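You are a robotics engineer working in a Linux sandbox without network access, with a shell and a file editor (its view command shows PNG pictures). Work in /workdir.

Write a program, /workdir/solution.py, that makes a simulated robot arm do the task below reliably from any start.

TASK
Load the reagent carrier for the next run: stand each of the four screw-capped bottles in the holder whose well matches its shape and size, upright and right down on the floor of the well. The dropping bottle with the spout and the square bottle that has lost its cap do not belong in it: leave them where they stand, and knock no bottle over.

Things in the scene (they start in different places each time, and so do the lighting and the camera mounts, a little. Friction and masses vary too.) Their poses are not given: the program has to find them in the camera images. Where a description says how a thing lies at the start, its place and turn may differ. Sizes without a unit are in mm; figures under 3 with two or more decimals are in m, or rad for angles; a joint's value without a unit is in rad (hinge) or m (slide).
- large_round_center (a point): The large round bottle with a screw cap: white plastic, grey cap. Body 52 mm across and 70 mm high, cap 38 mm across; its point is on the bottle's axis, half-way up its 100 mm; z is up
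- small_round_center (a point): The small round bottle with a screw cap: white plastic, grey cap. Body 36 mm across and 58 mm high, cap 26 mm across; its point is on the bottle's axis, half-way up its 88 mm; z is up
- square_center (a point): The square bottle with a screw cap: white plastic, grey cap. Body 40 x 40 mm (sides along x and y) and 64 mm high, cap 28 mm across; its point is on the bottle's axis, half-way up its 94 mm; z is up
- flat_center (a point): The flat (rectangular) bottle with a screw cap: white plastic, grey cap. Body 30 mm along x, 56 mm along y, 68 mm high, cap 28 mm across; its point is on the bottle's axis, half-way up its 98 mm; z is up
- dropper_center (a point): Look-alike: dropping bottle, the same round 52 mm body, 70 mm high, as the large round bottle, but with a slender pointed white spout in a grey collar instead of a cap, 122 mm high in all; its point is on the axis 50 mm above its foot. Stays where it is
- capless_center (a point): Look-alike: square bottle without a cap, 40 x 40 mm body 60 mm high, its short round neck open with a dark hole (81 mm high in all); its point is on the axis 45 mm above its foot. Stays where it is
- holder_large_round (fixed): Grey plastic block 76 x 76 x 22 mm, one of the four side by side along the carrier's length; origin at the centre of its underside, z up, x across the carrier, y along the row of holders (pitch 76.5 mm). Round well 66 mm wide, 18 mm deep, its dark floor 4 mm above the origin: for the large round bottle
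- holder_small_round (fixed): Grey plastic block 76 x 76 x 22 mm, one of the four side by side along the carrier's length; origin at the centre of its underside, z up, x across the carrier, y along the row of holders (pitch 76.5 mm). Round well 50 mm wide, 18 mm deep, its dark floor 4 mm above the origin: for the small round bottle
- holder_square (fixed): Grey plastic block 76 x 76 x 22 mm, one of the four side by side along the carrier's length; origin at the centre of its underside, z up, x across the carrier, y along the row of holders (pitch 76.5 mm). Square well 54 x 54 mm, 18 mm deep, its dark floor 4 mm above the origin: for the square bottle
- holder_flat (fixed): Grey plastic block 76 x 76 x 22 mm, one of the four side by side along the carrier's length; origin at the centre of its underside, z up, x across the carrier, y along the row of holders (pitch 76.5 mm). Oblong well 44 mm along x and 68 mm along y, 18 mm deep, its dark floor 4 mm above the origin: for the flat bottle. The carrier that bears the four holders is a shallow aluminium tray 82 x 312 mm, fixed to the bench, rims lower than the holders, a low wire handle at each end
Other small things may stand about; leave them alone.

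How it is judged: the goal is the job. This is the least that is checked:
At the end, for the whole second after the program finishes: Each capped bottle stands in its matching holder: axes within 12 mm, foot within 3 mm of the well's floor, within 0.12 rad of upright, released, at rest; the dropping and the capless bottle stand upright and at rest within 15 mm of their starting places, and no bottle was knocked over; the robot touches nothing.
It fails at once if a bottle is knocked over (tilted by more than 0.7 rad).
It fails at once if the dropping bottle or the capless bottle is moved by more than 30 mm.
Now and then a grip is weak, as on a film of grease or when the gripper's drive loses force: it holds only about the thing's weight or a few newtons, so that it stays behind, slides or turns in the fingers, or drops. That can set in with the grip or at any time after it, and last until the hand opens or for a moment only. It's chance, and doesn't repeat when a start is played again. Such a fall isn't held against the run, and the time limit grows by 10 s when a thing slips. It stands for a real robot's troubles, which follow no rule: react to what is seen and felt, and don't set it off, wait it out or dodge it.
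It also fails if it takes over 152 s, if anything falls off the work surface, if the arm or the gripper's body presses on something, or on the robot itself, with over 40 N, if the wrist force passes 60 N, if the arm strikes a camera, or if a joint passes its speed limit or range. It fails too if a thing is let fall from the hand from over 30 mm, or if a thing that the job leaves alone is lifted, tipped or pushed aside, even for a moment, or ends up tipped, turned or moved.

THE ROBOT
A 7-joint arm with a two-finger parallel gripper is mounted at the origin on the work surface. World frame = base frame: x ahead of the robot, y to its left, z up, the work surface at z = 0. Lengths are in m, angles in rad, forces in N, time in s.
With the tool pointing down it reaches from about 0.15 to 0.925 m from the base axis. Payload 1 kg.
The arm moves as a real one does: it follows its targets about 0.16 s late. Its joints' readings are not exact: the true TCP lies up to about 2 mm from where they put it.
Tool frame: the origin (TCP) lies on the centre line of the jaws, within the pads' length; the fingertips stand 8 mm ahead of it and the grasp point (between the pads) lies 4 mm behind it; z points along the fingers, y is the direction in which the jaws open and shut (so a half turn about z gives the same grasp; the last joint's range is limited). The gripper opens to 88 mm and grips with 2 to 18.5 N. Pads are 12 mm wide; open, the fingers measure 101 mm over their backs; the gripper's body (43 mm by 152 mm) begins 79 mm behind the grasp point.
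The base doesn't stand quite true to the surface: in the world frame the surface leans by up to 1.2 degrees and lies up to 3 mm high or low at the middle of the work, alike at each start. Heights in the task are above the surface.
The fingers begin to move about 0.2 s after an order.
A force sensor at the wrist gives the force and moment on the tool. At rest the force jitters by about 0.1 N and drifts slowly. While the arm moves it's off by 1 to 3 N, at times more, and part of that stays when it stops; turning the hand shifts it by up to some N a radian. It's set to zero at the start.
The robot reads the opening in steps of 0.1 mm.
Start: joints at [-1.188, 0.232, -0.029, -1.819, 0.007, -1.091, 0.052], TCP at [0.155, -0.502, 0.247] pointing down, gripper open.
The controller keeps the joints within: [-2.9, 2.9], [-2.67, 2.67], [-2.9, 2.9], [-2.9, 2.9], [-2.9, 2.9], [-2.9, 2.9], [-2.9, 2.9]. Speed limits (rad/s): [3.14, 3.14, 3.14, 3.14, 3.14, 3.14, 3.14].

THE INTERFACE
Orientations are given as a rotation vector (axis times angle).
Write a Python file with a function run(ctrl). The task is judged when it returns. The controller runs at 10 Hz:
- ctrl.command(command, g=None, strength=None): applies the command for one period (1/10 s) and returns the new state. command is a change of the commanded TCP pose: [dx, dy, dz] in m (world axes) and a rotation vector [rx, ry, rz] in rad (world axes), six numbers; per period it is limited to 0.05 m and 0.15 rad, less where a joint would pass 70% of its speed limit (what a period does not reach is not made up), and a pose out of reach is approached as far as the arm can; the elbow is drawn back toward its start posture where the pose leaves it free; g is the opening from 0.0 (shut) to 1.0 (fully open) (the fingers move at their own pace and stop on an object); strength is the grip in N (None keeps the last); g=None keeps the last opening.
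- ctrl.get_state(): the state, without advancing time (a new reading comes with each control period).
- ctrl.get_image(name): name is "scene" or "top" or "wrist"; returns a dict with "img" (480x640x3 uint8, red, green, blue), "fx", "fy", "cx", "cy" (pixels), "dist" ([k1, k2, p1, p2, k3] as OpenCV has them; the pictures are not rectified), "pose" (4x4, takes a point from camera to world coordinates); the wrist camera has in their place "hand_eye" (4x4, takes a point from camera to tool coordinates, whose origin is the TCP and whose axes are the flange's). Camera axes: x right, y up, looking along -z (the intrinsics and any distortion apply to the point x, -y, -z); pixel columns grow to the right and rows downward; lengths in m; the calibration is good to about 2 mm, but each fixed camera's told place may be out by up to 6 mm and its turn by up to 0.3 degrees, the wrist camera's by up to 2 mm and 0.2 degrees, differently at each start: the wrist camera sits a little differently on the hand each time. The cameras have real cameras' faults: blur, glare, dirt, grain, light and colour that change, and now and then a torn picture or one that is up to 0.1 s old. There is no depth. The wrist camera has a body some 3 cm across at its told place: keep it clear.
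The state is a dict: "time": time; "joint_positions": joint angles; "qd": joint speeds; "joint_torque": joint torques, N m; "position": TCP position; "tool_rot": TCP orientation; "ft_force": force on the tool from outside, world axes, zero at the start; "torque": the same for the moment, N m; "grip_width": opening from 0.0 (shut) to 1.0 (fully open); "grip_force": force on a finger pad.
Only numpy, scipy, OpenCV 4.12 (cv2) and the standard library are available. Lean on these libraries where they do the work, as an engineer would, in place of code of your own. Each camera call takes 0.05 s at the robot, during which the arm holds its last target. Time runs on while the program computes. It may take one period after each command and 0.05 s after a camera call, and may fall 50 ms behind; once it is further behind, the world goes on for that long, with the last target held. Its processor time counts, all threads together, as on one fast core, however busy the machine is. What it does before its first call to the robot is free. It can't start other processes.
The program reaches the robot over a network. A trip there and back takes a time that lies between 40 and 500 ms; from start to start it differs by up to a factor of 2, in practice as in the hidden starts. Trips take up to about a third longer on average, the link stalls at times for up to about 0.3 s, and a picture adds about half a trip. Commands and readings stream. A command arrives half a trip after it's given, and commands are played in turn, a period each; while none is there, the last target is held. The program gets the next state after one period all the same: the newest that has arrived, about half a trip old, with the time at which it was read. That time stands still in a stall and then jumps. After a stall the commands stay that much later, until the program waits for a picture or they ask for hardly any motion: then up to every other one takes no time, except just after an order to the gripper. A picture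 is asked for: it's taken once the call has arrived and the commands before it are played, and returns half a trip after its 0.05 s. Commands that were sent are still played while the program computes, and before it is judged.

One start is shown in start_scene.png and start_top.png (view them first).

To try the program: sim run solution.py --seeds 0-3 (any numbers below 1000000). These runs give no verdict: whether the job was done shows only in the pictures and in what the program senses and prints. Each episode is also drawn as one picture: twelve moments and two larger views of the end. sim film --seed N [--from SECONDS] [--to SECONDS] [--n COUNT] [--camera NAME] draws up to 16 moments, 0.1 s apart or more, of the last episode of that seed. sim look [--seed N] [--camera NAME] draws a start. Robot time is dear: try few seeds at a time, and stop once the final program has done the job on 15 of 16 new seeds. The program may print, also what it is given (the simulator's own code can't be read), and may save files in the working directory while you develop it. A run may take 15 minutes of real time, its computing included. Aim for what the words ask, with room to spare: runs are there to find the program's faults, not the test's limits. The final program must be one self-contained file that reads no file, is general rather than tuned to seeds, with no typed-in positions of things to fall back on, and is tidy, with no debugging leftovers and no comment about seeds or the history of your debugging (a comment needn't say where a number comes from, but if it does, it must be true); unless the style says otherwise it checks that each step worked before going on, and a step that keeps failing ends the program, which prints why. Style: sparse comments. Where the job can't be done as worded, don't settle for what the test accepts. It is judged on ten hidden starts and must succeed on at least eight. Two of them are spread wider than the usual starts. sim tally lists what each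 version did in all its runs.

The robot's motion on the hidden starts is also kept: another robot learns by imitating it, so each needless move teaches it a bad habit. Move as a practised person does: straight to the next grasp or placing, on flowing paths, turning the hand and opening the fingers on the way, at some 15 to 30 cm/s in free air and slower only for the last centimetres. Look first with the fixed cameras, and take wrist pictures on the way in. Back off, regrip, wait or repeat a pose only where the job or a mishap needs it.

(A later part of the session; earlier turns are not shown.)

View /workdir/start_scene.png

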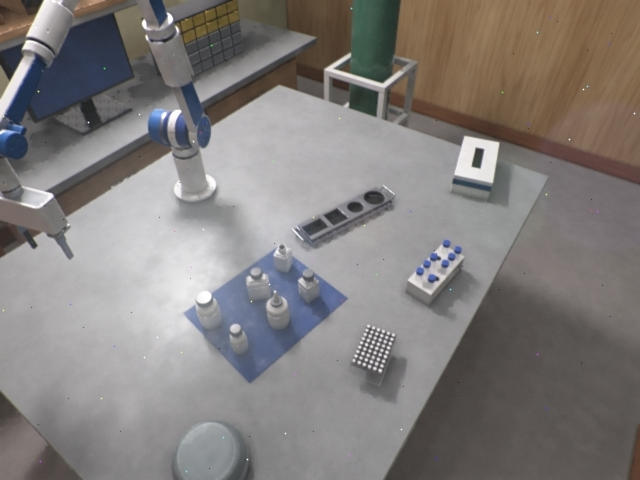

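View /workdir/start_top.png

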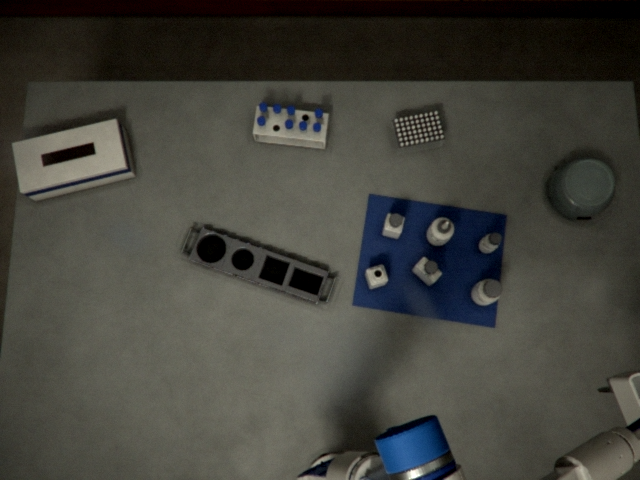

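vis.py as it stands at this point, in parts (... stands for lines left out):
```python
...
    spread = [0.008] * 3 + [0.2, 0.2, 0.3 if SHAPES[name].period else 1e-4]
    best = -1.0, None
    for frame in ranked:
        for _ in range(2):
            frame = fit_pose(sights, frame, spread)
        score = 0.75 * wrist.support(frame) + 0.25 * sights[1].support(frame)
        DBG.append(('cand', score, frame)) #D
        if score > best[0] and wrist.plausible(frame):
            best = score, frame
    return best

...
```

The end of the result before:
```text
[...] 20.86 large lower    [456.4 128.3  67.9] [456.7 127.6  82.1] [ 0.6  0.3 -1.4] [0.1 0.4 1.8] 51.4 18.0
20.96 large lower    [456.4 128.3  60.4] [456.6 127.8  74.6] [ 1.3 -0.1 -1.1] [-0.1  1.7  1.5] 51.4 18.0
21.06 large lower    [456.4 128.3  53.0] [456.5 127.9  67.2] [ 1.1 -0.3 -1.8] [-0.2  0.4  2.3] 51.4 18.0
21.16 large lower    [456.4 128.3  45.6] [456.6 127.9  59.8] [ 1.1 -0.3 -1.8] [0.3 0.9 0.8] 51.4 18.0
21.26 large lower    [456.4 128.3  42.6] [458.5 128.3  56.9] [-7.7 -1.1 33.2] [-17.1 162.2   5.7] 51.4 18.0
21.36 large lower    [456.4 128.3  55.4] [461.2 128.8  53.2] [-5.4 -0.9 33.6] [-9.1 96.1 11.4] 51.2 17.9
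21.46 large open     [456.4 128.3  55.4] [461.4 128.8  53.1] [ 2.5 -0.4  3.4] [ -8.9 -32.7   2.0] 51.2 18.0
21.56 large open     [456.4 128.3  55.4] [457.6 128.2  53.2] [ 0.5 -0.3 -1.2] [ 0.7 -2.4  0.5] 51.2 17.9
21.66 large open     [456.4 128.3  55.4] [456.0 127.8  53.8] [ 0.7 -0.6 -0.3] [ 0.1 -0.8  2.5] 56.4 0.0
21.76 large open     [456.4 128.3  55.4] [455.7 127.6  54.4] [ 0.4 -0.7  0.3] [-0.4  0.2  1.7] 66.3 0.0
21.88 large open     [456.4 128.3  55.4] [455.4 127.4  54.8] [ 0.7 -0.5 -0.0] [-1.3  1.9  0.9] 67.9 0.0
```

```bash
cd /workdir; python3 - <<'E'
s=open('mot.py').read()
def rep(a,b):
    global s
    assert a in s,a
    s=s.replace(a,b)
rep('''        seen = self.sighted(name, arm.look("wrist"), target)
        if seen is None:
            raise Mishap("not seen standing after release", target)
        return seen
''','''        for _ in range(2):
            seen = self.sighted(name, arm.look("wrist"), target)
            if seen is not None:
                return seen
        raise Mishap("not seen standing after release", target)
''')
rep("abs(local[2, 3]) < 0.009","abs(local[2, 3]) < 0.011")
rep("            if self.lower(goal) < 0.009 or","            doubt = 0.005 if np.allclose(self.held, inv(grasp.hold)) else 0.010\n            if self.lower(goal, doubt) < 0.011 or")
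rep("def lower(self, goal):","def lower(self, goal, doubt):")
rep('"""Lower the bottle until it touches; returns how far above goal that was."""','"""Lower the bottle until it touches, slowly within doubt of goal; returns how far above goal that was."""')
rep("arm.line(raised(goal, 0.005), 0.08","arm.line(raised(goal, doubt), 0.08")
rep("np.arange(0.0038, -0.01, -0.0012)]","np.arange(doubt, -0.01, -0.0012)[1:]]")
rep('''            found = scene.update(view, ["carrier"], [apply(self.held, p * [1.25, 1.25, 1]) for p in SHAPES[name].parts], 3)
            print(' well', found, (''','''            load = [apply(self.held, part * [1.25, 1.25, 1]) for part in SHAPES[name].parts]
            scene.update(view, ["carrier"], load, rounds=3)
            print(' well', (''')
rep("np.mean([0.8, *scene.update(view, SHAPES).values()])","sum(sorted(scene.update(view, SHAPES).values())[-4:]) / 4")
rep('''        offset = inv(scene.frame("carrier")) @ target @ grasp.put
''','''        target = target @ grasp.put
        offset = inv(scene.frame("carrier")) @ target
''')
rep("self.carry(name, frame, grasp, target @ grasp.put)","self.carry(name, frame, grasp, target)")
rep('''    def carry(self, name, frame, grasp, target):
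''','''    def carry(self, name, frame, grasp, target):
        """Bring the bottle above target; a grip that is weak from the start is not carried off with."""
''')
rep("a grip that is weak from the start is not carried off with.","if the grip weakens while lifting, set it back down.")
rep('''    def plan(self, name, frame, target):
''','''    def plan(self, name, frame, target):
        """The best grasp among the other bottles, the carrier and the bench."""
''')
rep('''    def load(self, name, near=None):
''','''    def load(self, name, near=None):
        """Put one bottle in its well, finding and gripping it anew after a mishap."""
''')
open('mot.py','w').write(s)
E
cat > build.sh <<'E'
cd /workdir; cat vis.py mot.py | grep -v '#D$' | python3 -c "
import sys,re
s=sys.stdin.read();s=re.sub(r'\n{4,}','\n\n\n',s);open('solution.py','w').write(s.rstrip()+'\n')"
E
bash build.sh; python3 -m pyflakes solution.py 2>/dev/null; awk 'length>120{print FILENAME": "FNR": "length}' solution.py; wc -l solution.py; sed -n 1,520p solution.py
```

```bash
cd /workdir; sed -n '520,$p' solution.py
```

```text
1249 solution.py
"""Load the reagent carrier: stand each capped bottle in its matching well."""
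from collections import namedtuple
from functools import cached_property
from itertools import permutations, product

import cv2
import numpy as np
from numpy.linalg import inv, norm
from scipy.optimize import linear_sum_assignment
from scipy.spatial.transform import Rotation

cv2.setNumThreads(1)
MM = 1e-3
UP = np.array([0.0, 0.0, 1.0])


class Failure(Exception):
    """A step cannot be completed."""


# ---------------------------------------------------------------- shapes

def ring(width, length, corner, z, n=24):
    """Horizontal rounded rectangle; sizes in mm, points in m."""
    a = (np.arange(n) + 0.5) * 2 * np.pi / n
    c, s = np.cos(a), np.sin(a)
    x = np.sign(c) * (width / 2 - corner) + corner * c
    y = np.sign(s) * (length / 2 - corner) + corner * s
    return np.c_[x, y, np.full(n, z)] * MM


def frustum(*levels):
    """Round convex part from (diameter, height) pairs in mm."""
    return np.vstack([ring(d, d, d / 2, z) for d, z in levels])


def block(width, length, height):
    return np.vstack([ring(width, length, 4, 1), ring(width, length, 4, height)])


# parts: convex pieces from the body up; period: symmetry about the axis, 0 if round.
Shape = namedtuple("Shape", "parts size body height period")
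SHAPES = {
    "large": Shape([frustum((50, 0), (53, 8), (52, 70), (34, 80)), frustum((38, 83), (38, 100))],
                   (0.052, 0.052), 0.070, 0.100, 0),
    "small": Shape([frustum((34, 0), (37, 8), (36, 58), (22, 68)), frustum((26, 72), (26, 88))],
                   (0.036, 0.036), 0.058, 0.088, 0),
    "square": Shape([block(40, 40, 64), frustum((28, 77), (28, 94))],
                    (0.040, 0.040), 0.064, 0.094, np.pi / 2),
    "flat": Shape([block(30, 56, 68), frustum((28, 81), (28, 98))],
                  (0.030, 0.056), 0.068, 0.098, np.pi),
    "dropper": Shape([frustum((50, 0), (53, 8), (52, 70), (26, 78)), frustum((26, 78), (26, 90)),
                      frustum((11, 90), (4, 122))], (0.052, 0.052), 0.070, 0.122, 0),
    "capless": Shape([block(40, 40, 60), frustum((22, 68), (22, 81))],
                     (0.040, 0.040), 0.060, 0.081, np.pi / 2),
}
TWINS = {"large": "dropper", "square": "capless"}
WELLS = {"large": (66, 66, 33), "small": (50, 50, 25), "square": (54, 54, 0.5), "flat": (44, 68, 0.5)}
PITCH, RIM, FLOOR = 0.0765, 0.022, 0.004
GOOD_FIT = 0.62
SLOTS = (np.arange(4) - 1.5) * PITCH


def pose(position, rotvec=(0, 0, 0)):
    T = np.eye(4)
    T[:3, :3] = cv2.Rodrigues(np.array(rotvec, float))[0]
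    T[:3, 3] = position
    return T


def apply(T, points):
    return points @ T[:3, :3].T + T[:3, 3]


def spin(angle):
    return pose(np.zeros(3), angle * UP)


def tilt(frame):
    return np.arccos(np.clip(frame[2, 2], -1, 1))


def wrap(angle, period=2 * np.pi):
    return (angle + period / 2) % period - period / 2


def fill(mask, pixels, value=1):
    hull = cv2.convexHull(np.clip(pixels * 16, -1e6, 1e6).astype(np.int32))
    cv2.fillConvexPoly(mask, hull, value, cv2.LINE_8, 4)


def sample(image, pixels):
    p = pixels.astype(np.float32)
    return cv2.remap(image, p[..., 0], p[..., 1], cv2.INTER_LINEAR, borderMode=cv2.BORDER_REPLICATE)


# ---------------------------------------------------------------- pictures

class View:
    """One picture, with the pose of the tool if it is from the wrist."""

    def __init__(self, name, shot, tool=None, velocity=np.zeros(3), opening=0.0):
        self.name, self.tool, self.velocity, self.opening = name, tool, velocity, opening
        self.mount = shot["hand_eye" if name == "wrist" else "pose"]
        self.K = np.array([[shot["fx"], 0, shot["cx"]], [0, shot["fy"], shot["cy"]], [0, 0, 1]])
        self.dist = np.asarray(shot["dist"], float)
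        rgb = cv2.GaussianBlur(cv2.medianBlur(shot["img"], 3).astype(np.float32), (0, 0), 0.7)
        coarse = rgb[::8, ::8].reshape(-1, 3) + 1
        tint = np.median(coarse / coarse[:, 1:2], axis=0) if name != "wrist" else np.ones(3)
        self.grey = cv2.transform(rgb, (1 / 3 / tint)[None])
        self.blue = cv2.transform(rgb, (np.array([-0.75, -0.25, 1]) / tint)[None])
        self.blueness = self.blue / (self.grey + 10)
        self.brightness = np.median(coarse)

    @cached_property
    def tones(self):
        return np.dstack([self.grey, self.blue])

    @cached_property
    def grain(self):
        """Slope of the picture below which an edge does not stand out."""
        return 0.8 + 1.5 * np.median(np.abs(self.grey[::8, 2::8] - self.grey[::8, :-2:8]))

    def edge_field(self, blur):
        """Edge direction at every second pixel as a doubled-angle vector, of length 1 on a clear edge."""
        tones = cv2.GaussianBlur(cv2.pyrDown(self.tones), (0, 0), blur / 3)
        gx, gy = (cv2.Sobel(tones, cv2.CV_32F, *d, scale=1 / 16) for d in ((1, 0), (0, 1)))
        xx, yy, xy = (a[..., 0] + a[..., 1] for a in (gx * gx, gy * gy, gx * gy))
        return np.dstack([xx - yy, 2 * xy]) / (xx + yy + np.float32(1.5 * self.grain / blur) ** 2)[..., None]

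    def project(self, camera, points):
        p = (points - camera[:3, 3]) @ camera[:3, :3]
        xy = p[:, :2] * [1, -1] / np.maximum(-p[:, 2:], 0.01)
        r2 = np.minimum((xy ** 2).sum(1, keepdims=True), 1.5)
        k1, k2, p1, p2, k3 = self.dist
        tangential = np.array([p2, p1])
        xy = xy * (1 + r2 * (k1 + r2 * (k2 + r2 * k3)) + 2 * (xy @ tangential)[:, None]) + r2 * tangential
        return xy * self.K.diagonal()[:2] + self.K[:2, 2]

    def ground(self, camera, pixels, z):
        xy = cv2.undistortPoints(np.array(pixels, float).reshape(-1, 1, 2), self.K, self.dist)[:, 0]
        rays = np.c_[xy[:, 0], -xy[:, 1], -np.ones(len(xy))] @ camera[:3, :3].T
        return camera[:3, 3] + rays * (z - camera[2, 3]) / rays[:, 2:]

    def plan(self, camera, image, frame, xs, ys):
        """The image resampled on a grid in the xy plane of frame, indexed [x, y]."""
        gx, gy = np.meshgrid(xs, ys, indexing="ij")
        points = apply(frame, np.c_[gx.ravel(), gy.ravel(), np.zeros(gx.size)])
        return sample(image, self.project(camera, points).reshape(*gx.shape, 2))


def outline(view, camera, frame, part, step):
    """Points (in frame) along the silhouette of a convex part, their pixels and outward normals."""
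    pixels = view.project(camera, apply(frame, part))
    loop = cv2.convexHull(pixels.astype(np.float32), returnPoints=False)[:, 0]
    loop = np.r_[loop, loop[0]]
    sides = np.diff(pixels[loop], axis=0)
    lengths = norm(sides, axis=1) + 1e-9
    arc = np.r_[0, np.cumsum(lengths)]
    at = (np.arange(n := int(np.clip(arc[-1] / step, 8, 70))) + 0.5) * arc[-1] / n
    i = np.searchsorted(arc, at) - 1
    t = ((at - arc[i]) / lengths[i])[:, None]
    points = part[loop[i]] * (1 - t) + part[loop[i + 1]] * t
    return points, pixels[loop[i]] + t * sides[i], sides[i, ::-1] * [1, -1] / lengths[i, None]


def outside(pixels, contour):
    """Signed distance of pixels from a convex outline."""
    _, border, normals = contour
    return (pixels @ normals.T - (border * normals).sum(1)).max(1)


def normal_rate(view, camera, points, normals):
    """Pixels along its normal that each point's image moves per metre of world x, y and z."""
    moved = view.project(camera, (points + 1e-5 * np.eye(4, 3)[:, None]).reshape(-1, 3)).reshape(4, -1, 2)
    return ((moved[:3] - moved[3]) * normals).sum(2).T / 1e-5


def find_edges(image, pixels, normals, reach):
    """Offset along each normal of the best edge and its slope: a rise, or any change if there are channels."""
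    k = int(np.ceil(np.max(reach))) + 2
    offsets = np.arange(-k, k + 1)
    profile = sample(image, pixels[:, None] + offsets[:, None] * normals[:, None])
    slope = np.gradient(profile, axis=1)
    slope = norm(slope, axis=2) if slope.ndim == 3 else slope
    mid = slope[:, 1:-1]
    distance = np.abs(offsets[1:-1]) / np.reshape(reach, (-1, 1))
    peaks = (mid >= slope[:, :-2]) & (mid > slope[:, 2:]) & (distance <= 1.2)
    score = np.where(peaks, mid * np.exp(-distance ** 2), 0)
    rows, j = np.arange(len(pixels)), score.argmax(1) + 1
    a, b, c = slope[rows, j - 1], slope[rows, j], slope[rows, j + 1]
    shift = np.clip(0.5 * (a - c) / np.minimum(a - 2 * b + c, -1e-6), -0.5, 0.5)
    return offsets[j] + shift, np.where(score.max(1) > 0, b, 0)


def free(mask, pixels):
    """Which pixels lie inside the picture and outside the mask."""
    u, v = np.rint(pixels).astype(int).T
    h, w = mask.shape
    inside = (u > 4) & (v > 4) & (u < w - 5) & (v < h - 5)
    return inside & (mask[v.clip(0, h - 1), u.clip(0, w - 1)] == 0)


# ---------------------------------------------------------------- first look

def find_mat(top):
    """Corners of the blue mat on the bench."""
    xs, ys = np.arange(0.15, 0.95, 0.004), np.arange(-0.65, 0.65, 0.004)
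    blueness = cv2.GaussianBlur(top.plan(top.mount, top.blueness, np.eye(4), xs, ys), (0, 0), 1)
    level = 0.4 * np.quantile(blueness, 0.975)
    contours, _ = cv2.findContours((blueness > level).astype(np.uint8), cv2.RETR_EXTERNAL,
                                   cv2.CHAIN_APPROX_SIMPLE)
    mat = max(contours, key=cv2.contourArea, default=None)
    if mat is None or not 0.03 < cv2.contourArea(mat) * 0.004 ** 2 < 0.2:
        raise Failure("the mat with the bottles is not in sight")
    corners = cv2.boxPoints(cv2.minAreaRect(mat))[:, ::-1] * 0.004 + [xs[0], ys[0]]
    return np.c_[corners, np.zeros(4)]


def well_picture(wells, xs, ys):
    """Plan view of holders, dark in their wells; wells are (outline in mm, place along the row)."""
    picture = np.ones((len(xs), len(ys)), np.float32)
    for size, slot in wells:
        points = ring(*size, 0)[:, :2] + [-xs[0], slot - ys[0]]
        fill(picture, points[:, ::-1] / (xs[1] - xs[0]), 0)
    return cv2.GaussianBlur(picture, (0, 0), 0.8)


def find_carrier(top, mat):
    """Carrier (x, y, yaw) and the place of each well along it."""
    cell = 0.005
    xs, ys = np.arange(0.15, 0.95, cell), np.arange(-0.65, 0.65, cell)
    grey = top.plan(top.mount, cv2.blur(top.grey, (2, 2)), pose(RIM * UP), xs, ys)
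    dark = 1 - (grey + 3) / (cv2.morphologyEx(grey, cv2.MORPH_CLOSE, np.ones((17, 17))) + 3)
    fill(dark, (mat[:, :2] - [xs[0], ys[0]])[:, ::-1] / cell, 0)
    spot = cv2.GaussianBlur(dark, (0, 0), 2.5) - cv2.GaussianBlur(dark, (0, 0), 7)
    candidates = []
    for yaw in np.radians(np.arange(-90, 90, 3)):
        row = np.array([-np.sin(yaw), np.cos(yaw)]) / cell
        shifted = [cv2.warpAffine(spot, np.c_[np.eye(2), -s * row[::-1]], spot.shape[::-1]) for s in SLOTS]
        _, score, _, (j, i) = cv2.minMaxLoc(np.min(shifted, axis=0) + 0.3 * np.mean(shifted, axis=0))
        candidates.append((score, xs[i], ys[j], yaw))
    _, x, y, yaw = max(candidates)

    cell, pad = 0.0015, 6
    us = np.arange(-24, 25) * cell
    best = (0.0,)
    for turn in yaw + np.radians([-3, -1.5, 0, 1.5, 3]):
        frame = pose([x, y, RIM], turn * UP)
        wide = np.arange(-24 - pad, 25 + pad) * cell
        stamps = [well_picture([(size, 0)], us, us) for size in WELLS.values()]
        strips = [top.plan(top.mount, top.grey, frame, wide, wide + s) for s in SLOTS]
        match = np.array([[cv2.matchTemplate(strip, stamp, cv2.TM_CCOEFF_NORMED) for strip in strips]
                          for stamp in stamps])
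        for order in permutations(range(4)):
            _, score, _, (j, i) = cv2.minMaxLoc(match[range(4), order].mean(0))
            if score > best[0]:
                best = score, apply(frame, np.array([i - pad, j - pad, 0]) * cell), turn, order
    if best[0] < 0.6:
        raise Failure("the carrier is not in sight")
    _, centre, yaw, order = best
    return np.r_[centre[:2], yaw], dict(zip(WELLS, SLOTS[list(order)]))


def mat_evidence(view, camera, mat):
    """+1 where something hides the mat, -1 where the mat shows, 0 beyond it."""
    region = np.zeros(view.grey.shape, np.uint8)
    fill(region, view.project(camera, mat))
    region = cv2.erode(region, np.ones((5, 5)))
    level = np.median(view.blueness[region > 0])
    return np.clip(3 * (0.45 - view.blueness / level), -1, 1) * region


def match_silhouette(view, camera, evidence, name, frame, slack):
    """Evidence covered by a bottle standing near frame, and the best shift in pixels."""
    half = 26
    centre = np.rint(view.project(camera, apply(frame, 0.055 * UP[None]))[0])
    cover = np.zeros((4 * half, 4 * half), np.uint8)
    for part in SHAPES[name].parts:
        fill(cover, (view.project(camera, apply(frame, part)) - centre + half) * 2 + 0.5)
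    cover = cv2.resize(cover.astype(np.float32), (2 * half,) * 2, interpolation=cv2.INTER_AREA)
    window = cv2.getRectSubPix(evidence, (2 * (half + slack),) * 2, centre - 0.5)
    _, score, _, best = cv2.minMaxLoc(cv2.matchTemplate(window, cover, cv2.TM_CCORR))
    return score, np.array(best) - slack


def top_contrast(view, camera, name, frame):
    """How clearly the dark cap, collar or hole of the named bottle shows against its white body."""
    body, cap = SHAPES[name].parts[:2]
    _, pixels, normals = outline(view, camera, frame, frustum((15, 81)) if name == "capless" else cap, 1)
    behind = hand_mask(view, camera) ^ 1
    white = np.zeros_like(behind)
    for part in (body, cap) if name == "capless" else (body,):
        fill(white, view.project(camera, apply(frame, part)))
    gap = 3.0 if view.name == "wrist" else 1.3
    keep = free(1 - (white & behind), pixels + 1.5 * gap * normals)
    if keep.sum() < 5:
        return 0.0
    inside, outside = sample(view.grey, pixels[keep] + np.array([-gap, gap])[:, None, None] * normals[keep])
    return np.mean((outside - inside) / (outside + inside + 10))


def find_bottles(views, cameras, mat):
    """(x, y, yaw) of every bottle on the mat, told apart by silhouette."""
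    evidence = [mat_evidence(view, camera, mat) for view, camera in zip(views, cameras)]
    top, camera = views[0], cameras[0]
    density = cv2.GaussianBlur(np.maximum(evidence[0], 0), (0, 0), 4)
    spots = []
    for _ in SHAPES:
        _, strength, _, pixel = cv2.minMaxLoc(density)
        if strength < 0.35:
            raise Failure("not all six bottles are in sight")
        spots.append(top.ground(camera, pixel, 0.045)[0] * [1, 1, 0])
        cv2.circle(density, pixel, 25, 0, -1)
    scores, places = np.zeros((6, 6)), np.zeros((6, 6, 3))
    for i, (name, shape) in enumerate(SHAPES.items()):
        for j, spot in enumerate(spots):
            yaws = np.arange(0, shape.period - 1e-6, np.pi / 10) if shape.period else [0.0]
            fits = [(*match_silhouette(top, camera, evidence[0], name, pose(spot, yaw * UP), 6), yaw)
                    for yaw in yaws]
            score, shift, yaw = max(fits, key=lambda fit: fit[0])
            place = top.ground(camera, top.project(camera, spot[None] + 0.045 * UP) + shift, 0.045)[0] * [1, 1, 0]
            side, _ = match_silhouette(views[1], cameras[1], evidence[1], name, pose(place, yaw * UP), 4)
            scores[i, j] = score + 0.3 * side
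            places[i, j] = place[0], place[1], yaw
    rows, cols = linear_sum_assignment(scores, maximize=True)
    return dict(zip(SHAPES, places[rows, cols]))


# ---------------------------------------------------------------- scene estimate

def box(xs, ys, zs):
    return np.array([(x, y, z) for x in xs for y in ys for z in zs])


def hand_mask(view, camera, margin=0.0):
    """Pixels of a wrist picture that the gripper may cover."""
    mask = np.zeros(view.grey.shape, np.uint8)
    if view.tool is not None:
        inner = view.opening / 2 - 0.002 - margin
        for side in (-1, 1):
            for part in (box((-0.009, 0.009), (inner, inner + 0.012), (0.011, -0.045)),
                         box((-0.015, 0.015), (inner, inner + 0.018), (-0.042, -0.08)),
                         box((-0.022, 0.024), (inner, inner + 0.05), (-0.072, -0.085))):
                fill(mask, view.project(camera, apply(view.tool, part * [1, side, 1])))
        mask[-15:] = 1
    return mask


class Scene:
    """Joint Gaussian estimate of bottles, carrier, bench plane and camera errors, fitted to edges."""

    def __init__(self, carrier, slots, mat):
        self.slots, self.mat = slots, mat
        self.middle = (carrier[:2] + mat[:, :2].mean(0)) / 2
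        fixed = [0.004] * 3 + [0.003] * 3
        spreads = {"bench": [0.002, 0.012, 0.012], "carrier": [0.012, 0.012, 0.05],
                   "top": fixed, "scene": fixed, "wrist": [0.0012] * 3 + [0.002] * 3, "arm": [0.001] * 3,
                   **{name: [1.0] * 3 for name in SHAPES}}
        ends = np.cumsum([len(s) for s in spreads.values()])
        self.at = {key: np.arange(end - len(s), end) for (key, s), end in zip(spreads.items(), ends)}
        self.cov = np.diag(np.concatenate(list(spreads.values())) ** 2)
        self.x = np.zeros(ends[-1])
        self.x[self.at["carrier"]] = carrier
        self.base = {}
        self.certainty = dict.fromkeys(TWINS, 0.0)

    def __getitem__(self, key):
        return self.x[self.at[key]]

    def reset(self, key, value, cov):
        i = self.at[key]
        self.x[i] = value
        self.cov[i, :] = self.cov[:, i] = 0
        self.cov[np.ix_(i, i)] = cov

    def stand(self, name, place, base=0.0, spread=(0.008, 0.008, 0.2)):
        """Note that a bottle stands at (x, y, yaw), base above the bench."""
        self.reset(name, place, np.diag(np.square(spread) * [1, 1, 1 if SHAPES[name].period else 1e-6]))
        self.base[name] = base

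    def loosen(self, key, shift, turn):
        """Add doubt about a thing's place, so that the next picture outweighs the earlier ones."""
        i = self.at[key]
        self.cov[i, i] += np.square([shift, shift, turn if key == "carrier" or SHAPES[key].period else 0])

    def on_bench(self, x, y, yaw, height=0.0):
        z, sx, sy = self["bench"]
        T = pose([x, y, z + sx * (x - self.middle[0]) + sy * (y - self.middle[1]) + height], [sy, -sx, 0])
        return T @ spin(yaw)

    def frame(self, key):
        return self.on_bench(*self[key], self.base.get(key, 0.0))

    def well(self, name):
        """Frame at the centre of a well's floor."""
        return self.frame("carrier") @ pose([0, self.slots[name], FLOOR])

    def camera(self, view):
        error = self[view.name]
        T = view.mount @ pose(error[:3], error[3:])
        return T if view.tool is None else pose(self["arm"]) @ view.tool @ T

    def pixels(self, view, key, points):
        return view.project(self.camera(view), apply(self.frame(key), points))

    def jacobian(self, view, key, points, normals):
        """Change of each point's place along its normal with the state."""
        camera, frame = self.camera(view), self.frame(key)
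        world = apply(frame, points)
        g = normal_rate(view, camera, world, normals)
        arm = world - frame[:3, 3]
        rise = g[:, 2:] * np.c_[np.ones(len(g)), world[:, :2] - self.middle]
        J = np.zeros((len(g), len(self.x)))
        J[:, self.at[key]] = np.c_[g[:, :2], np.cross(arm, g)[:, 2]]
        J[:, self.at["bench"]] = rise - np.c_[np.zeros(len(g)), g[:, :2] * points[:, 2:]]
        J[:, self.at[view.name]] = -np.c_[g @ camera[:3, :3], np.cross(world - camera[:3, 3], g) @ camera[:3, :3]]
        if view.tool is not None:
            J[:, self.at["arm"]] = -g
        return J

    def contours(self, view, keys, hidden):
        """For each thing in keys: image to search, and its visible edge points, pixels and normals."""
        camera = self.camera(view)
        step = 5 if view.name == "wrist" else 2
        cover = np.zeros(view.grey.shape, np.uint8)
        hulls = {}
        for name in self.base:
            hulls[name] = [view.project(camera, apply(self.frame(name), part)) for part in SHAPES[name].parts]
            for hull in hulls[name]:
                fill(cover, hull)
        cover |= hidden
        on_mat = np.ones_like(cover)
        fill(on_mat, view.project(camera, np.array([self.on_bench(x, y, 0)[:3, 3] for x, y, _ in self.mat])), 0)
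        for key in keys:
            frame = self.frame(key)
            if key == "carrier":
                parts = [ring(*WELLS[name], RIM / MM, 48) + [0, slot, 0] for name, slot in self.slots.items()]
            else:
                parts = SHAPES[key].parts
            points, pixels, normals = map(np.vstack, zip(*(outline(view, camera, frame, p, step) for p in parts)))
            keep = free(cover, pixels + 2 * normals) & free(cover, pixels + (step + 2) * normals)
            if key == "carrier":
                keep &= free(cover, pixels - step * normals)
            else:
                keep &= free(hidden, pixels - 2 * normals) & free(on_mat, pixels + step * normals)
            if keep.sum() >= 6:
                yield key, view.grey if key == "carrier" else view.blue, points[keep], pixels[keep], normals[keep]

    def update(self, view, keys, held=(), rounds=4):
        """Refine the estimate with one picture; returns for each thing the share of its edges found."""
        if view.tool is not None:
            self.reset("arm", 0, np.eye(3) * 0.001 ** 2 + np.outer(view.velocity, view.velocity) * 0.07 ** 2)
        hidden = hand_mask(view, self.camera(view))
        for part in held:
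            fill(hidden, view.project(self.camera(view), apply(view.tool, part)))
        prior, information, cov = self.x.copy(), inv(self.cov), self.cov
        found = {}
        for k in range(rounds):
            A, b = information.copy(), information @ (prior - self.x)
            for key, image, points, pixels, normals in self.contours(view, keys, hidden):
                J = self.jacobian(view, key, points, normals)
                doubt = np.sqrt(((J @ self.cov) * J).sum(1)) * 0.4 ** k
                reach = np.minimum(2.5 * doubt + 2.5, 24)
                offset, slope = find_edges(image, pixels, normals, reach)
                clear = np.clip(slope / (0.6 * np.quantile(slope, 0.8) + 0.5), 0, 1) ** 2
                weight = clear / (1 + (offset / (doubt + 1)) ** 2) * min(1, 20 / len(points))
                A += J.T @ (J * weight[:, None])
                b += J.T @ (weight * offset)
                found[key] = np.mean((np.abs(offset) < 2) & (clear > 0.1))
            cov = inv(A)
            self.x += cov @ b
        misfits = {key: share for key, share in found.items() if share < 0.5}
        if misfits:
            self.x = prior
            return {**self.update(view, [key for key in found if key not in misfits], held, rounds), **misfits}
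        self.cov = cov
        return found

    def check_twin(self, views, name):
        """Weigh whether a bottle and its look-alike are named the right way round; swap them if not."""
        pair = name, TWINS[name]
        self.certainty[name] += sum(
            (1 if shape == at else -1) * top_contrast(view, self.camera(view), shape, self.frame(at))
            for view in views for shape in pair for at in pair)
        if self.certainty[name] >= 0:
            return True
        self.certainty[name] *= -1
        a, b = (self.at[key] for key in pair)
        order = np.arange(len(self.x))
        order[a], order[b] = b, a
        self.x, self.cov = self.x[order], self.cov[np.ix_(order, order)]
        return False


# ---------------------------------------------------------------- a bottle in any pose

class Sight:
    """A picture in which one bottle is sought; the hand and the other bottles are masked."""

    def __init__(self, scene, view, name, mask_others=True):
        self.view, self.name, self.camera = view, name, scene.camera(view)
        self.hidden = hand_mask(view, self.camera, -0.002)
        for other in set(scene.base) - {name} if mask_others else ():
            for part in SHAPES[other].parts:
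                fill(self.hidden, scene.pixels(view, other, part * [1.1, 1.1, 1]))

    def silhouette(self, frame):
        """Outline of body and cap, without what the nearer hides of the farther."""
        step = 6 if self.view.name == "wrist" else 2
        parts = sorted(SHAPES[self.name].parts,
                       key=lambda part: norm(apply(frame, part.mean(0)) - self.camera[:3, 3]))
        near, far = (outline(self.view, self.camera, frame, part, step) for part in parts)
        shown = outside(far[1], near) > 1
        lines = [near, [a[shown] for a in far]]
        if frame[:3, 2] @ (self.camera[:3, 3] - frame[:3, 3]) > SHAPES[self.name].height + 0.05:
            lid = outline(self.view, self.camera, frame, SHAPES[self.name].parts[1][-24:], step)
            lines.append([a[outside(lid[1], near) < -2] for a in lid])
        return [np.vstack(a) for a in zip(*lines)]
```

```text

    def visible(self, frame):
        points, pixels, normals = self.silhouette(frame)
        keep = free(self.hidden, pixels)
        return apply(frame, points[keep]), pixels[keep], normals[keep]

    def support(self, frame):
        """How well the outline follows edges in the picture, from about 0 to 1."""
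        _, pixels, normals = self.visible(frame)
        if len(pixels) < 12:
            return 0.0
        tangents = normals[:, ::-1] * [1, -1]
        probes = pixels[:, None] + np.linspace(-1.5, 1.5, 3)[:, None] * normals[:, None]
        across, along = (((sample(self.view.tones, probes + d[:, None])
                           - sample(self.view.tones, probes - d[:, None])) ** 2).sum(2) for d in (normals, tangents))
        return np.mean(((across - along) / (across + along + (2 * self.view.grain) ** 2)).max(1))

    def plausible(self, frame):
        """Whether the body is in view, light and not blue, and if lying, lighter than the cap."""
        shape = SHAPES[self.name]
        heights = np.r_[np.linspace(0.2, 0.9, 6) * shape.body, shape.height - np.array([0.006, 0.011])]
        pixels = self.view.project(self.camera, apply(frame, np.outer(heights, UP)))
        grey, blueness = (sample(image, pixels[None])[0] for image in (self.view.grey, self.view.blueness))
        body = np.median(grey[:6])
        return (free(self.hidden, pixels).sum() >= 4 and body > 0.45 * self.view.brightness
                and np.median(blueness[:6]) < 0.25 and (frame[2, 2] > 0.6 or grey[6:].mean() < 0.97 * body))

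    def rank(self, frames, shifts, blur):
        """The frames, each moved by its best shift, in order of how well they match the edges."""
        field = self.view.edge_field(blur) * (1 - self.hidden[::2, ::2, None])
        field[[0, -1]] = field[:, [0, -1]] = 0
        scored = []
        for frame in frames:
            _, pixels, normals = self.silhouette(frame)
            centre = apply(frame, 0.045 * UP)
            moves = self.view.project(self.camera, centre + shifts) - self.view.project(self.camera, centre[None])
            nx, ny = normals.T
            doubled = np.c_[nx * nx - ny * ny, 2 * nx * ny].ravel() / len(pixels)
            scores = sample(field, (moves[:, None] + pixels) / 2).reshape(len(shifts), -1) @ doubled
            scored.append((scores.max(), pose(shifts[scores.argmax()]) @ frame))
        return [frame for _, frame in sorted(scored, key=lambda s: -s[0])]


def fit_pose(sights, frame, spread, rounds=4):
    """Fit a bottle's frame to edges; spread is the doubt in shift and turn along its own axes."""
    pivot = pose(0.045 * UP)
    frame, total = frame @ pivot, np.zeros(6)
    for k in range(rounds):
        A = np.diag(1 / np.square(spread))
        b = -A @ total
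        for sight in sights:
            world, pixels, normals = sight.visible(frame @ inv(pivot))
            if len(world) < 8:
                continue
            g = normal_rate(sight.view, sight.camera, world, normals)
            J = np.c_[g @ frame[:3, :3], np.cross(world - frame[:3, 3], g) @ frame[:3, :3]]
            reach = 2.5 + (7 if sight.view.name == "wrist" else 2) * 0.5 ** k
            offset, slope = find_edges(sight.view.tones, pixels, normals, reach)
            weight = slope ** 2 / (slope ** 2 + (2 * sight.view.grain) ** 2) / (1 + (2.5 * offset / reach) ** 2)
            weight *= min(1, 20 / len(world))
            A += J.T @ (J * weight[:, None])
            b += J.T @ (weight * offset)
        step = np.linalg.solve(A, b)
        frame, total = frame @ pose(step[:3], step[3:]), total + step
    return frame @ inv(pivot)


def resting_frames(name, centre, base):
    """The ways a bottle can stand or lie with its middle over centre."""
    shape = SHAPES[name]
    for yaw in np.arange(0, shape.period - 1e-6, np.pi / 8) if shape.period else [0]:
        yield pose([*centre, base], yaw * UP)
    for roll in (0, 1) if shape.size[0] != shape.size[1] else (0,):
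        lying = pose([0, 0, 0], [0, np.pi / 2, 0]) @ pose(-0.045 * UP, roll * np.pi / 2 * UP)
        for yaw in np.arange(24) * np.pi / 12:
            yield pose([*centre, base + shape.size[roll] / 2], yaw * UP) @ lying


def search_bottle(scene, views, name, centre, tiles):
    """Score and pose of the best match for a bottle on a square of 6 cm tiles about centre."""
    sights = [Sight(scene, view, name) for view in views]
    wrist = sights[0]
    frames = []
    for tile in product(np.arange(-tiles, tiles + 1) * 0.06, repeat=2):
        spot = centre[:2] + tile
        x, y, _ = apply(inv(scene.frame("carrier")), np.r_[spot, 0])
        for base in (0, RIM) if abs(x) < 0.08 and abs(y) < 0.2 else (0,):
            frames += resting_frames(name, spot, scene.on_bench(*spot, 0, base)[2, 3])
    grid = np.arange(-0.03, 0.031, 0.004)
    ranked = wrist.rank(frames, box(grid, grid, [0]), 2.5)
    ranked = [frame for frame in ranked[:300] if wrist.plausible(frame)][:8 + 6 * tiles]
    spread = [0.008] * 3 + [0.2, 0.2, 0.3 if SHAPES[name].period else 1e-4]
    best = -1.0, None
    for frame in ranked:
        for _ in range(2):
            frame = fit_pose(sights, frame, spread)
        score = 0.75 * wrist.support(frame) + 0.25 * sights[1].support(frame)
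        if score > best[0] and wrist.plausible(frame):
            best = score, frame
    return best


def held_pose(scene, view, name, held):
    """Frame of the bottle in the tool as the wrist picture shows it, and the support for that."""
    sight = Sight(scene, view, name, mask_others=False)
    tool = pose(scene["arm"]) @ view.tool
    sideways = abs(held[1, 0]) > 0.7
    spread = [2e-4, 0.002, 0.002, 0.03, 1e-4, 1e-4] if sideways else [0.002, 2e-4, 0.002, 1e-4, 0.03, 1e-4]

    def best_fit(frames):
        fits = [fit_pose([sight], frame, spread, 3) for frame in frames]
        return max(((sight.support(frame), frame) for frame in fits), key=lambda fit: fit[0])

    score, frame = best_fit([tool @ held])
    slid = [held @ pose(-slide * UP) for slide in np.arange(-0.009, 0.05, 0.003)]
    shifts = np.outer(np.arange(-2, 3) * 0.0015, tool[:3, 0])
    for turns, count in (([0], 1), (np.arange(-0.72, 0.73, 0.06), 8)):
        frames = [tool @ pose([0, 0, 0], [0, turn, 0]) @ h for turn in turns for h in slid]
        other = best_fit(sight.rank(frames, shifts, 2.0)[:count])
        if other[0] > score + 0.06:
            score, frame = other
        if score > GOOD_FIT:
            break
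    return inv(tool) @ frame, score


def survey(arm):
    """Build the scene estimate from the fixed cameras."""
    views = [arm.look("top"), arm.look("scene")]
    mat = find_mat(views[0])
    scene = Scene(*find_carrier(views[0], mat), mat)
    fits = [scene.update(view, ["carrier"]).get("carrier", 0) for view in views]
    for name, place in find_bottles(views, [scene.camera(view) for view in views], mat).items():
        scene.stand(name, place)
    fits += [sum(sorted(scene.update(view, SHAPES).values())[-4:]) / 4 for view in views]
    if min(fits) < 0.7:
        raise Failure("the fixed cameras disagree")
    for name in TWINS:
        scene.check_twin(views, name)
    for name in SHAPES:
        scene.loosen(name, 0.001, 0.06)
    scene.loosen("carrier", 0.001, 0.008)
    return scene


# ---------------------------------------------------------------- arm

TICK = 0.1
STROKE = 0.088
GRIP = 18.0
SPEED, CLIMB, ACCEL = 0.26, 0.21, 0.9
TURN_SPEED, TURN_ACCEL = 1.1, 3.5
JOINT_SPEED = 2.0  # a little faster, and the controller cuts commands short


def ramp(distance, speed, accel):
    """Duration of a smooth move, and its progress from 0 to 1 as a function of time."""
    rise = max(min(speed / accel, np.sqrt(abs(distance) / accel)) * 1.25, 1e-3)
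    cruise = max(abs(distance) / speed, rise)

    def covered(t):
        u = np.clip(t / rise, 0, 1)
        return rise * (u / 2 - np.sin(np.pi * u) / (2 * np.pi)) + np.maximum(t - rise, 0)

    return rise + cruise, lambda t: (covered(t) - covered(t - cruise)) / cruise


def pace(distance, speed, turn):
    """The slower of the ramps for a shift and a turn."""
    return max(ramp(distance, speed, ACCEL), ramp(turn, TURN_SPEED, TURN_ACCEL), key=lambda r: r[0])


def turn_between(start, goal):
    return Rotation.from_matrix(goal[:3, :3] @ start[:3, :3].T).as_rotvec()


def blend(start, goal, shares):
    """Poses at the given shares of the way from start to goal."""
    poses = np.tile(np.eye(4), (len(shares), 1, 1))
    poses[:, :3, :3] = Rotation.from_rotvec(np.outer(shares, turn_between(start, goal))).as_matrix() @ start[:3, :3]
    poses[:, :3, 3] = start[:3, 3] + np.outer(shares, (goal - start)[:3, 3])
    return poses


def raised(frame, height):
    return pose(height * UP) @ frame


class Arm:
    """Streams poses to the controller; target is the commanded pose, tool the measured one."""

    def __init__(self, ctrl):
        self.ctrl = ctrl
        self.state = ctrl.get_state()
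        self.target = self.tool
        self.velocity = np.zeros(3)
        self.opening = STROKE
        self.settling = False

    @property
    def tool(self):
        return pose(self.state["position"], self.state["tool_rot"])

    @property
    def width(self):
        return self.state["grip_width"] * STROKE

    @property
    def push(self):
        return self.state["ft_force"][2]

    def read(self, state):
        dt = state["time"] - self.state["time"]
        if dt > 0.01:
            self.velocity = (np.array(state["position"]) - self.state["position"]) / dt
        self.state = state

    def step(self, target=None):
        target = self.target if target is None else target
        change = np.r_[(target - self.target)[:3, 3], turn_between(self.target, target)]
        self.target = target
        self.read(self.ctrl.command(change, g=min(self.opening / STROKE, 1.0), strength=GRIP))

    def wait(self, condition, seconds):
        for _ in range(round(seconds / TICK)):
            self.step()
            if condition():
                return True
        return False

    def follow(self, poses, watch=None):
        """Run through poses; False if watch() called for a stop."""
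        for target in poses:
            self.step(target)
            if watch and watch():
                return False
            if np.abs(self.state["qd"]).max() > JOINT_SPEED and not self.settling:
                self.settle()
        return True

    def line(self, goal, speed, watch=None):
        """Vertical move; any turn or sideways correction is done in its first part."""
        duration, progress = pace(norm((goal - self.target)[:3, 3]), speed, 2.5 * norm(turn_between(self.target, goal)))
        n = int(np.ceil(duration / TICK))
        shares = progress(np.arange(1, n + 1) * duration / n)
        poses = blend(self.target, goal, np.minimum(shares * 2.5, 1))
        poses[:, 2, 3] = self.target[2, 3] + shares * (goal - self.target)[2, 3]
        return self.follow(poses, watch)

    def astray(self, shift, turn):
        return norm((self.tool - self.target)[:2, 3]) > shift or norm(turn_between(self.tool, self.target)) > turn

    def settle(self):
        """Come to rest, and make up any motion the controller cut short."""
        goal, self.settling = self.target, True
        for _ in range(4):
            self.wait(lambda: norm(self.velocity) < 0.004 and np.abs(self.state["qd"]).max() < 0.1, 1.0)
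            if not self.astray(0.003, 0.02) and abs((self.tool - goal)[2, 3]) < 0.004:
                self.settling = False
                return
            self.target = self.tool
            self.follow(blend(self.target, goal, np.linspace(0.1, 1, 10)))
        raise Failure("the arm does not reach the pose it needs")

    def look(self, name):
        shot = self.ctrl.get_image(name)
        self.read(self.ctrl.get_state())
        if name == "wrist" and self.astray(0.007, 0.06):
            self.settle()
            shot = self.ctrl.get_image(name)
            self.read(self.ctrl.get_state())
        return View(name, shot, self.tool if name == "wrist" else None, self.velocity, self.width)


# ---------------------------------------------------------------- planning

HAND_CLEAR, LOAD_CLEAR = 0.015, 0.025
CRUISE = 0.105  # above small things on the bench, which are not tracked
ENTRY, RELEASE = 0.024, 0.016  # spare opening of the jaws
HAND_DOWN = pose(np.zeros(3), [np.pi, 0, 0])


def radius(name):
    shape = SHAPES[name]
    return np.hypot(*shape.size) / 2 - 0.0015 if shape.period else shape.size[0] / 2


def hand_points(opening):
    """Points on the fingers, the gripper's body, the camera and the wrist, in the tool's frame."""
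    sides = np.array([-1, 1])
    return np.vstack([box((-0.006, 0.006), sides * (opening / 2 + 0.007), (0.008, -0.015, -0.04)),
                      box((-0.012, 0.012), sides * (opening / 2 + 0.014), (-0.05, -0.075)),
                      box((-0.022, 0, 0.022), np.linspace(-0.076, 0.076, 9), (-0.083, -0.12)),
                      box((0.055, 0.088), (-0.03, 0.003), (-0.122, -0.155)),
                      box((-0.04, 0.04), (-0.04, 0.04), (-0.18,))])


def spread_over(poses, points):
    return points @ poses[:, :3, :3].transpose(0, 2, 1) + poses[:, None, :3, 3]


def gaps(points, obstacles):
    """Sideways and upward gaps from points to upright (x, y, radius, top) cylinders."""
    o = np.reshape(obstacles, (-1, 4))
    return norm(points[..., None, :2] - o[:, :2], axis=-1) - o[:, 2], points[..., None, 2] - o[:, 3]


def arc(start, goal, lowest, slowdown):
    """Poses of a flowing path up, across and down that keeps the TCP above lowest(poses)."""
    distance, turn = norm((goal - start)[:2, 3]), norm(turn_between(start, goal))
    across, progress = pace(distance, SPEED, turn)
    t = np.linspace(0, across, 50)
    shares = progress(t)
    floor = lowest(blend(start, goal, shares))
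    floor[np.minimum(shares, 1 - shares) * (distance + 0.04 * turn) < 0.002] = -np.inf
    z0, z1 = start[2, 3], goal[2, 3]
    top = max(floor.max() + 0.004, z0, z1 + min(0.025, 0.15 * distance))
    rising, up = ramp(top - z0, CLIMB, ACCEL)
    sinking, down = ramp(top - z1, np.clip(1.5 * (top - z1) / across, 0.1, CLIMB) if top == z0 else CLIMB, ACCEL)

    def height(time, total):
        return top - (top - z0) * (1 - up(time)) - (top - z1) * (1 - down(total - time))

    delays = np.arange(0, 5, 0.05)
    lead = next(d for d in delays if np.all(height(t + d, 99) >= floor) and d + across >= rising)
    total = next(end for end in lead + across + 0.15 + delays
                 if np.all(height(t + lead, end) >= floor - 1e-6) and end >= sinking)
    n = int(np.ceil(slowdown * total / TICK))
    time = np.arange(1, n + 1) * total / n
    poses = blend(start, goal, progress(time - lead))
    poses[:, 2, 3] = height(time, total)
    return poses


def lean(tools):
    return np.arccos(np.clip(-tools[..., 2, 2], -1, 1))


def heading(tools):
    """Yaw of the hand as given by its jaw axis, taken within half a turn of its bearing, and that twist."""
< truncated lines 341-432 >
...ll, finding and gripping it anew after a mishap."""
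        for _ in range(6):
            try:
                if near is None:
                    frame, grasp = self.approach(name)
                    target = self.scene.well(name)
                else:
                    frame = self.locate(name, near)
                    if self.seated(name, frame):
                        break
                    grasp, target = self.approach_again(name, frame)
                self.take(name, frame, grasp)
                near = self.deliver(name, frame, grasp, target)
                if self.seated(name, near):
                    break
            except Mishap as mishap:
                print(f"{name} bottle: {mishap}")
                near = mishap.near
                self.lift_from_scene(name)
        else:
            raise Failure(f"the {name} bottle could not be seated in six tries")
        self.scene.stand(name, (*self.scene.well(name)[:2, 3], self.scene["carrier"][2]), FLOOR)

    def lift_from_scene(self, name):
        self.scene.base.pop(name, None)
        self.on_mat.discard(name)

    def seated(self, name, frame):
        if frame is None:
            return False
        local = inv(self.scene.well(name)) @ frame
        return norm(local[:2, 3]) < 0.011 and abs(local[2, 3]) < 0.011 and tilt(local) < 0.1

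    def aimed(self, frame):
        """A frame as the arm's own readings would put it, going by the last wrist picture."""
        return pose(-self.scene["arm"] * [1, 1, 0]) @ frame

    def obstacles(self, without=None, places=None):
        places = places or {name: self.scene.frame(name)[:3, 3] for name in self.scene.base}
        return [(p[0], p[1], r, p[2] + top) for name, p in places.items() if name != without
                for r, top in ((radius(name), SHAPES[name].body + 0.008),
                               (SHAPES[name].parts[1][:, 0].max() + 0.004, SHAPES[name].height))]

    def order(self):
        """The sequence with the least travel, lifting included."""
        wells = {name: self.scene.well(name)[:3, 3] for name in WELLS}
        standing = {name: self.scene.frame(name)[:3, 3] for name in SHAPES}

        def effort(sequence):
            places, here, total = dict(standing), self.arm.target[:3, 3], 0.0
            for name in sequence:
                aside, above = gaps(np.linspace(places[name], wells[name], 20), self.obstacles(name, places))
                total += norm((places[name] - here)[:2]) + norm(places[name] - wells[name])
                total += 2 * np.max((LOAD_CLEAR - above) * (aside < radius(name) + 0.015), initial=CRUISE)
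                here = places[name] = wells[name]
            return total

        return min(permutations(WELLS), key=effort)

    def plan(self, name, frame, target):
        """The best grasp among the other bottles, the carrier and the bench."""
        obstacles, to_carrier = self.obstacles(name), inv(self.scene.frame("carrier"))

        def room(tools, opening):
            points = spread_over(tools, hand_points(opening))
            aside, above = gaps(points, obstacles)
            bottles = np.hypot(aside.clip(0), above.clip(0)) + np.maximum(aside, above).clip(max=0)
            local = apply(to_carrier, points)
            carrier = (np.abs(local) - [0.041, 0.18, RIM]).max(2)
            return np.minimum(bottles.min(2), 2 * np.minimum(carrier, local[..., 2]) + 0.004).min(1)

        return choose_grasp(name, frame, target, self.arm.target, room)

    def travel(self, goal, opening, load=None, extra=(), lift=0.0, watch=None):
        """Go to goal over all that stands about, rising by lift before anything else."""
        start, obstacles = self.arm.target, self.obstacles() + list(extra)
        body = hand_points(max(opening, self.arm.width))
        if load:
            body = np.vstack([body, apply(self.held, np.vstack(SHAPES[load].parts)[::2])])
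        bench = max(self.scene.on_bench(*T[:2, 3], 0)[2, 3] for T in (start, goal))

        def lowest(poses):
            points = spread_over(poses, body)
            aside, above = gaps(points, obstacles)
            rise = np.where(aside < 0.015, (LOAD_CLEAR if load else HAND_CLEAR) - above, -np.inf).max((1, 2))
            gone, left = (norm((poses - T)[:, :2, 3], axis=1) for T in (start, goal))
            unseen = bench + np.interp(np.minimum(gone, left), [0.005, 0.05], [RIM + 0.012, CRUISE])
            floor = poses[:, 2, 3] + np.maximum(rise, unseen - points[..., 2].min(1))
            return np.maximum(floor, np.where((gone < 0.02) & (lift > 0), start[2, 3] + lift, -np.inf))

        def on_the_way():
            if not load and norm((self.arm.target - start)[:2, 3]) > 0.2 * norm((goal - start)[:2, 3]):
                self.arm.opening = opening
            return watch is not None and watch()

        if max(lean(start), lean(goal)) < 0.3:
            return self.arm.follow(arc(start, goal, lowest, 1), on_the_way)
        # A leaning wrist may fall behind its path, so it comes to rest above everything before it descends.
        over = raised(goal, max(bench + 0.13 - apply(goal, body)[:, 2].min(), 0))
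        if not self.arm.follow(arc(start, over, lowest, 1.5), on_the_way):
            return False
        self.arm.settle()
        return self.arm.line(goal, 0.12, watch)

    def approach(self, name):
        """Come to just above a bottle on the mat and measure its place."""
        arm, scene = self.arm, self.scene
        for _ in range(3):
            frame = scene.frame(name)
            grasp = self.plan(name, frame, scene.well(name))
            if not np.isfinite(grasp.cost):
                raise Failure(f"there is no room to grip the {name} bottle")
            rise = SHAPES[name].height + HAND_CLEAR + 0.008 - grasp.hold[2, 3]
            self.travel(frame @ raised(grasp.pick @ grasp.hold, rise), grasp.width + ENTRY)
            for doubt in (0.001, 0.004):
                view = arm.look("wrist")
                scene.loosen(name, doubt, 50 * doubt)
                found = scene.update(view, ["carrier", *sorted(self.on_mat)], rounds=3)
                if found.get(name, 0) >= 0.5:
                    break
            else:
                raise Mishap("not seen where it stood", frame)
            if name not in TWINS or scene.check_twin([view], name):
                return self.aimed(scene.frame(name)), grasp
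        raise Failure(f"the {name} bottle cannot be told from its look-alike")

    def take(self, name, frame, grasp):
        arm = self.arm
        rest = arm.push
        if not arm.line(frame @ grasp.pick @ grasp.hold, 0.15, lambda: arm.push > rest + 8):
            arm.line(raised(arm.tool, 0.05), CLIMB)
            raise Mishap("the fingers met something on the way down", frame)
        arm.opening = 0.0
        arm.wait(lambda: arm.width < grasp.width + 0.002, 1.5)
        if arm.state["grip_force"] < GRIP / 2 or arm.width > grasp.width:
            arm.step()
        if abs(arm.width - grasp.width) > 0.004 or arm.state["grip_force"] < GRIP / 2:
            self.release(grasp)
            raise Mishap("the grip is not firm", frame)
        self.held, self.width = inv(grasp.hold), min(arm.width, grasp.width)
        self.lift_from_scene(name)

    def slipping(self):
        return not -0.0015 < self.arm.width - self.width < 0.004

    def release(self, grasp):
        self.arm.opening = grasp.width + RELEASE
        if not self.arm.wait(lambda: self.arm.width > grasp.width + 0.008, 2.0):
            raise Failure("the gripper does not open")

    def deliver(self, name, frame, grasp, target):
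        """Carry the bottle to target and set it down; returns its frame as seen after release."""
        arm, scene = self.arm, self.scene
        target = target @ grasp.put
        offset = inv(scene.frame("carrier")) @ target
        self.carry(name, frame, grasp, target)
        for last_try in (False, True):
            view = arm.look("wrist")
            self.check_hold(name, view, frame)
            scene.loosen("carrier", 0.0007, 0.003)
            load = [apply(self.held, part * [1.25, 1.25, 1]) for part in SHAPES[name].parts]
            scene.update(view, ["carrier"], load, rounds=3)
            target = scene.frame("carrier") @ offset
            goal = self.aimed(target) @ inv(self.held)
            if raised(goal, 0.03)[2, 3] > arm.target[2, 3]:
                arm.line(raised(goal, 0.03), 0.1)
            doubt = 0.005 if np.allclose(self.held, inv(grasp.hold)) else 0.010
            if self.lower(goal, doubt) < 0.011 or self.slipping() or last_try:
                break
            print(f"{name} bottle: stopped short of the floor")
            arm.line(raised(arm.target, 0.025), 0.1)
        self.release(grasp)
        for _ in range(2):
            seen = self.sighted(name, arm.look("wrist"), target)
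            if seen is not None:
                return seen
        raise Mishap("not seen standing after release", target)

    def carry(self, name, frame, grasp, target):
        """Bring the bottle above target; if the grip weakens while lifting, set it back down."""
        arm, pick, grips = self.arm, self.arm.target, [GRIP]

        def weak_at_start():
            grips.append(arm.state["grip_force"])
            return max(grips[-2:]) < GRIP / 2 and norm((arm.target - pick)[:2, 3]) < 0.012

        for attempt in range(4):
            hover = raised(target @ inv(self.held), RIM - FLOOR + LOAD_CLEAR)
            if self.travel(hover, 0.0, name, lift=0.0 if attempt else 0.06,
                           watch=lambda: self.slipping() or weak_at_start()):
                return
            if not self.slipping():
                rest = arm.push
                arm.line(pick, 0.1, lambda: self.slipping() or arm.push > rest + 5)
                self.release(grasp)
                raise Mishap("the grip went weak; set back down", frame)
            self.check_hold(name, None, frame)
        raise Failure(f"the {name} bottle keeps sliding in the fingers")

    def check_hold(self, name, view, frame):
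        """Make sure the bottle is still held, and follow any slide or turn in the fingers."""
        arm, slipped = self.arm, self.slipping()
        if slipped:
            arm.wait(lambda: arm.width < 0.015, 0.8)
            if arm.width < 0.015:
                raise Mishap("slipped out of the hand", frame)
            view, self.width = arm.look("wrist"), arm.width
        held, score = held_pose(self.scene, view, name, self.held)
        change = inv(self.held) @ held
        moved = norm(change[:3, 3] / [0.005, 0.005, 0.008]) > 1 or tilt(change) > 0.07
        if moved and score > (0.45 if slipped else 0.58):
            print(f"{name} bottle: moved in the fingers")
            self.held = held

    def lower(self, goal, doubt):
        """Lower the bottle until it touches, slowly within doubt of goal; returns how far above goal that was."""
        arm, pushes = self.arm, [self.arm.push]

        def touching(force):
            pushes.append(arm.push)
            return arm.push > np.median(pushes) + force or self.slipping()

        if arm.line(raised(goal, doubt), 0.08, lambda: touching(4)):
            arm.follow([raised(goal, z) for z in np.arange(doubt, -0.01, -0.0012)[1:]], lambda: touching(2.5))
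        height = (arm.tool - goal)[2, 3]
        if arm.push > np.median(pushes) + 2.5:
            arm.step(raised(arm.target, max((arm.tool - arm.target)[2, 3] - 0.0015, 0)))
        return height

    def locate(self, name, near):
        """Find a bottle that is not in the hand, standing or lying."""
        arm, scene = self.arm, self.scene
        arm.opening = max(arm.opening, min(SHAPES[name].size) + ENTRY)
        arm.wait(lambda: arm.width > arm.opening - 0.003, 1.0)

        def search(centre, tiles):
            arm.settle()
            views = [arm.look("wrist"), arm.look("scene")]
            scene.update(views[0], ["carrier", *sorted(self.on_mat)])
            score, frame = search_bottle(scene, views, name, centre, tiles)
            if score < GOOD_FIT:
                return None
            sunk = -apply(inv(scene.frame("carrier")) @ frame, SHAPES[name].parts[0])[:, 2].min()
            return self.aimed(raised(frame, max(sunk, 0)))

        if norm((arm.target - near)[:2, 3]) < 0.12:
            frame = search(apply(near, 0.045 * UP), 0)
            if frame is not None and tilt(frame) < 0.12:
                return frame
        self.fallen = True
        arm.line(raised(arm.target, max(0.17 - arm.target[2, 3], 0)), CLIMB)
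        spot, last, height = arm.target[:3, 3], None, 0.17
        for _ in range(6):
            self.travel(scene.on_bench(*spot[:2], heading(arm.target)[0], height) @ HAND_DOWN, arm.opening)
            frame = search(spot, 1 if last is not None else 2 if height < 0.2 else 4)
            if frame is not None and last is not None and norm((frame - last)[:3, 2:] * [0.04, 1]) < 0.008:
                return frame
            if frame is not None:
                spot = apply(frame, 0.045 * UP)
            last, height = frame, 0.17 if frame is not None else 0.28
        raise Failure(f"the {name} bottle is lost")

    def approach_again(self, name, frame):
        """Come above a bottle found anew. If it cannot go straight into its well, it is first stood at home."""
        arm, scene = self.arm, self.scene
        if tilt(frame) < 0.12:
            frame[:3, :3] = scene.on_bench(0, 0, np.arctan2(frame[1, 0], frame[0, 0]))[:3, :3]
        targets = [(scene.well(name), 0)] + [(self.homes[name] @ spin(a), 3) for a in np.radians([0, 30, 60])]
        plans = [(self.plan(name, frame, target), target, detour) for target, detour in targets]
        grasp, target, _ = min(plans, key=lambda plan: plan[0].cost + plan[2])
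        if not np.isfinite(grasp.cost):
            raise Failure(f"the {name} bottle lies where the hand cannot take it")
        goal = frame @ grasp.pick @ grasp.hold
        if norm((goal - arm.target)[:2, 3]) > 0.006 or norm(turn_between(arm.target, goal)) > 0.3:
            points = apply(frame, np.vstack(SHAPES[name].parts))
            centre, top = points.mean(0), points[:, 2].max()
            bottle = (*centre[:2], norm((points - centre)[:, :2], axis=1).max(), top)
            self.travel(raised(goal, top + HAND_CLEAR + 0.01 - goal[2, 3]), grasp.width + ENTRY, extra=[bottle])
            arm.settle()
        arm.opening = grasp.width + ENTRY
        if arm.width < grasp.width + 0.012:
            arm.wait(lambda: arm.width > grasp.width + 0.012, 1.0)
        return grasp, target


def run(ctrl):
    arm = Arm(ctrl)
    try:
        for last_try in (False, False, True):
            try:
                scene = survey(arm)
                break
            except Failure:
                if last_try:
                    raise
        Job(arm, scene).run()
        print("All four bottles are seated.")
    except Failure as failure:
        print("Stopped:", failure)
```

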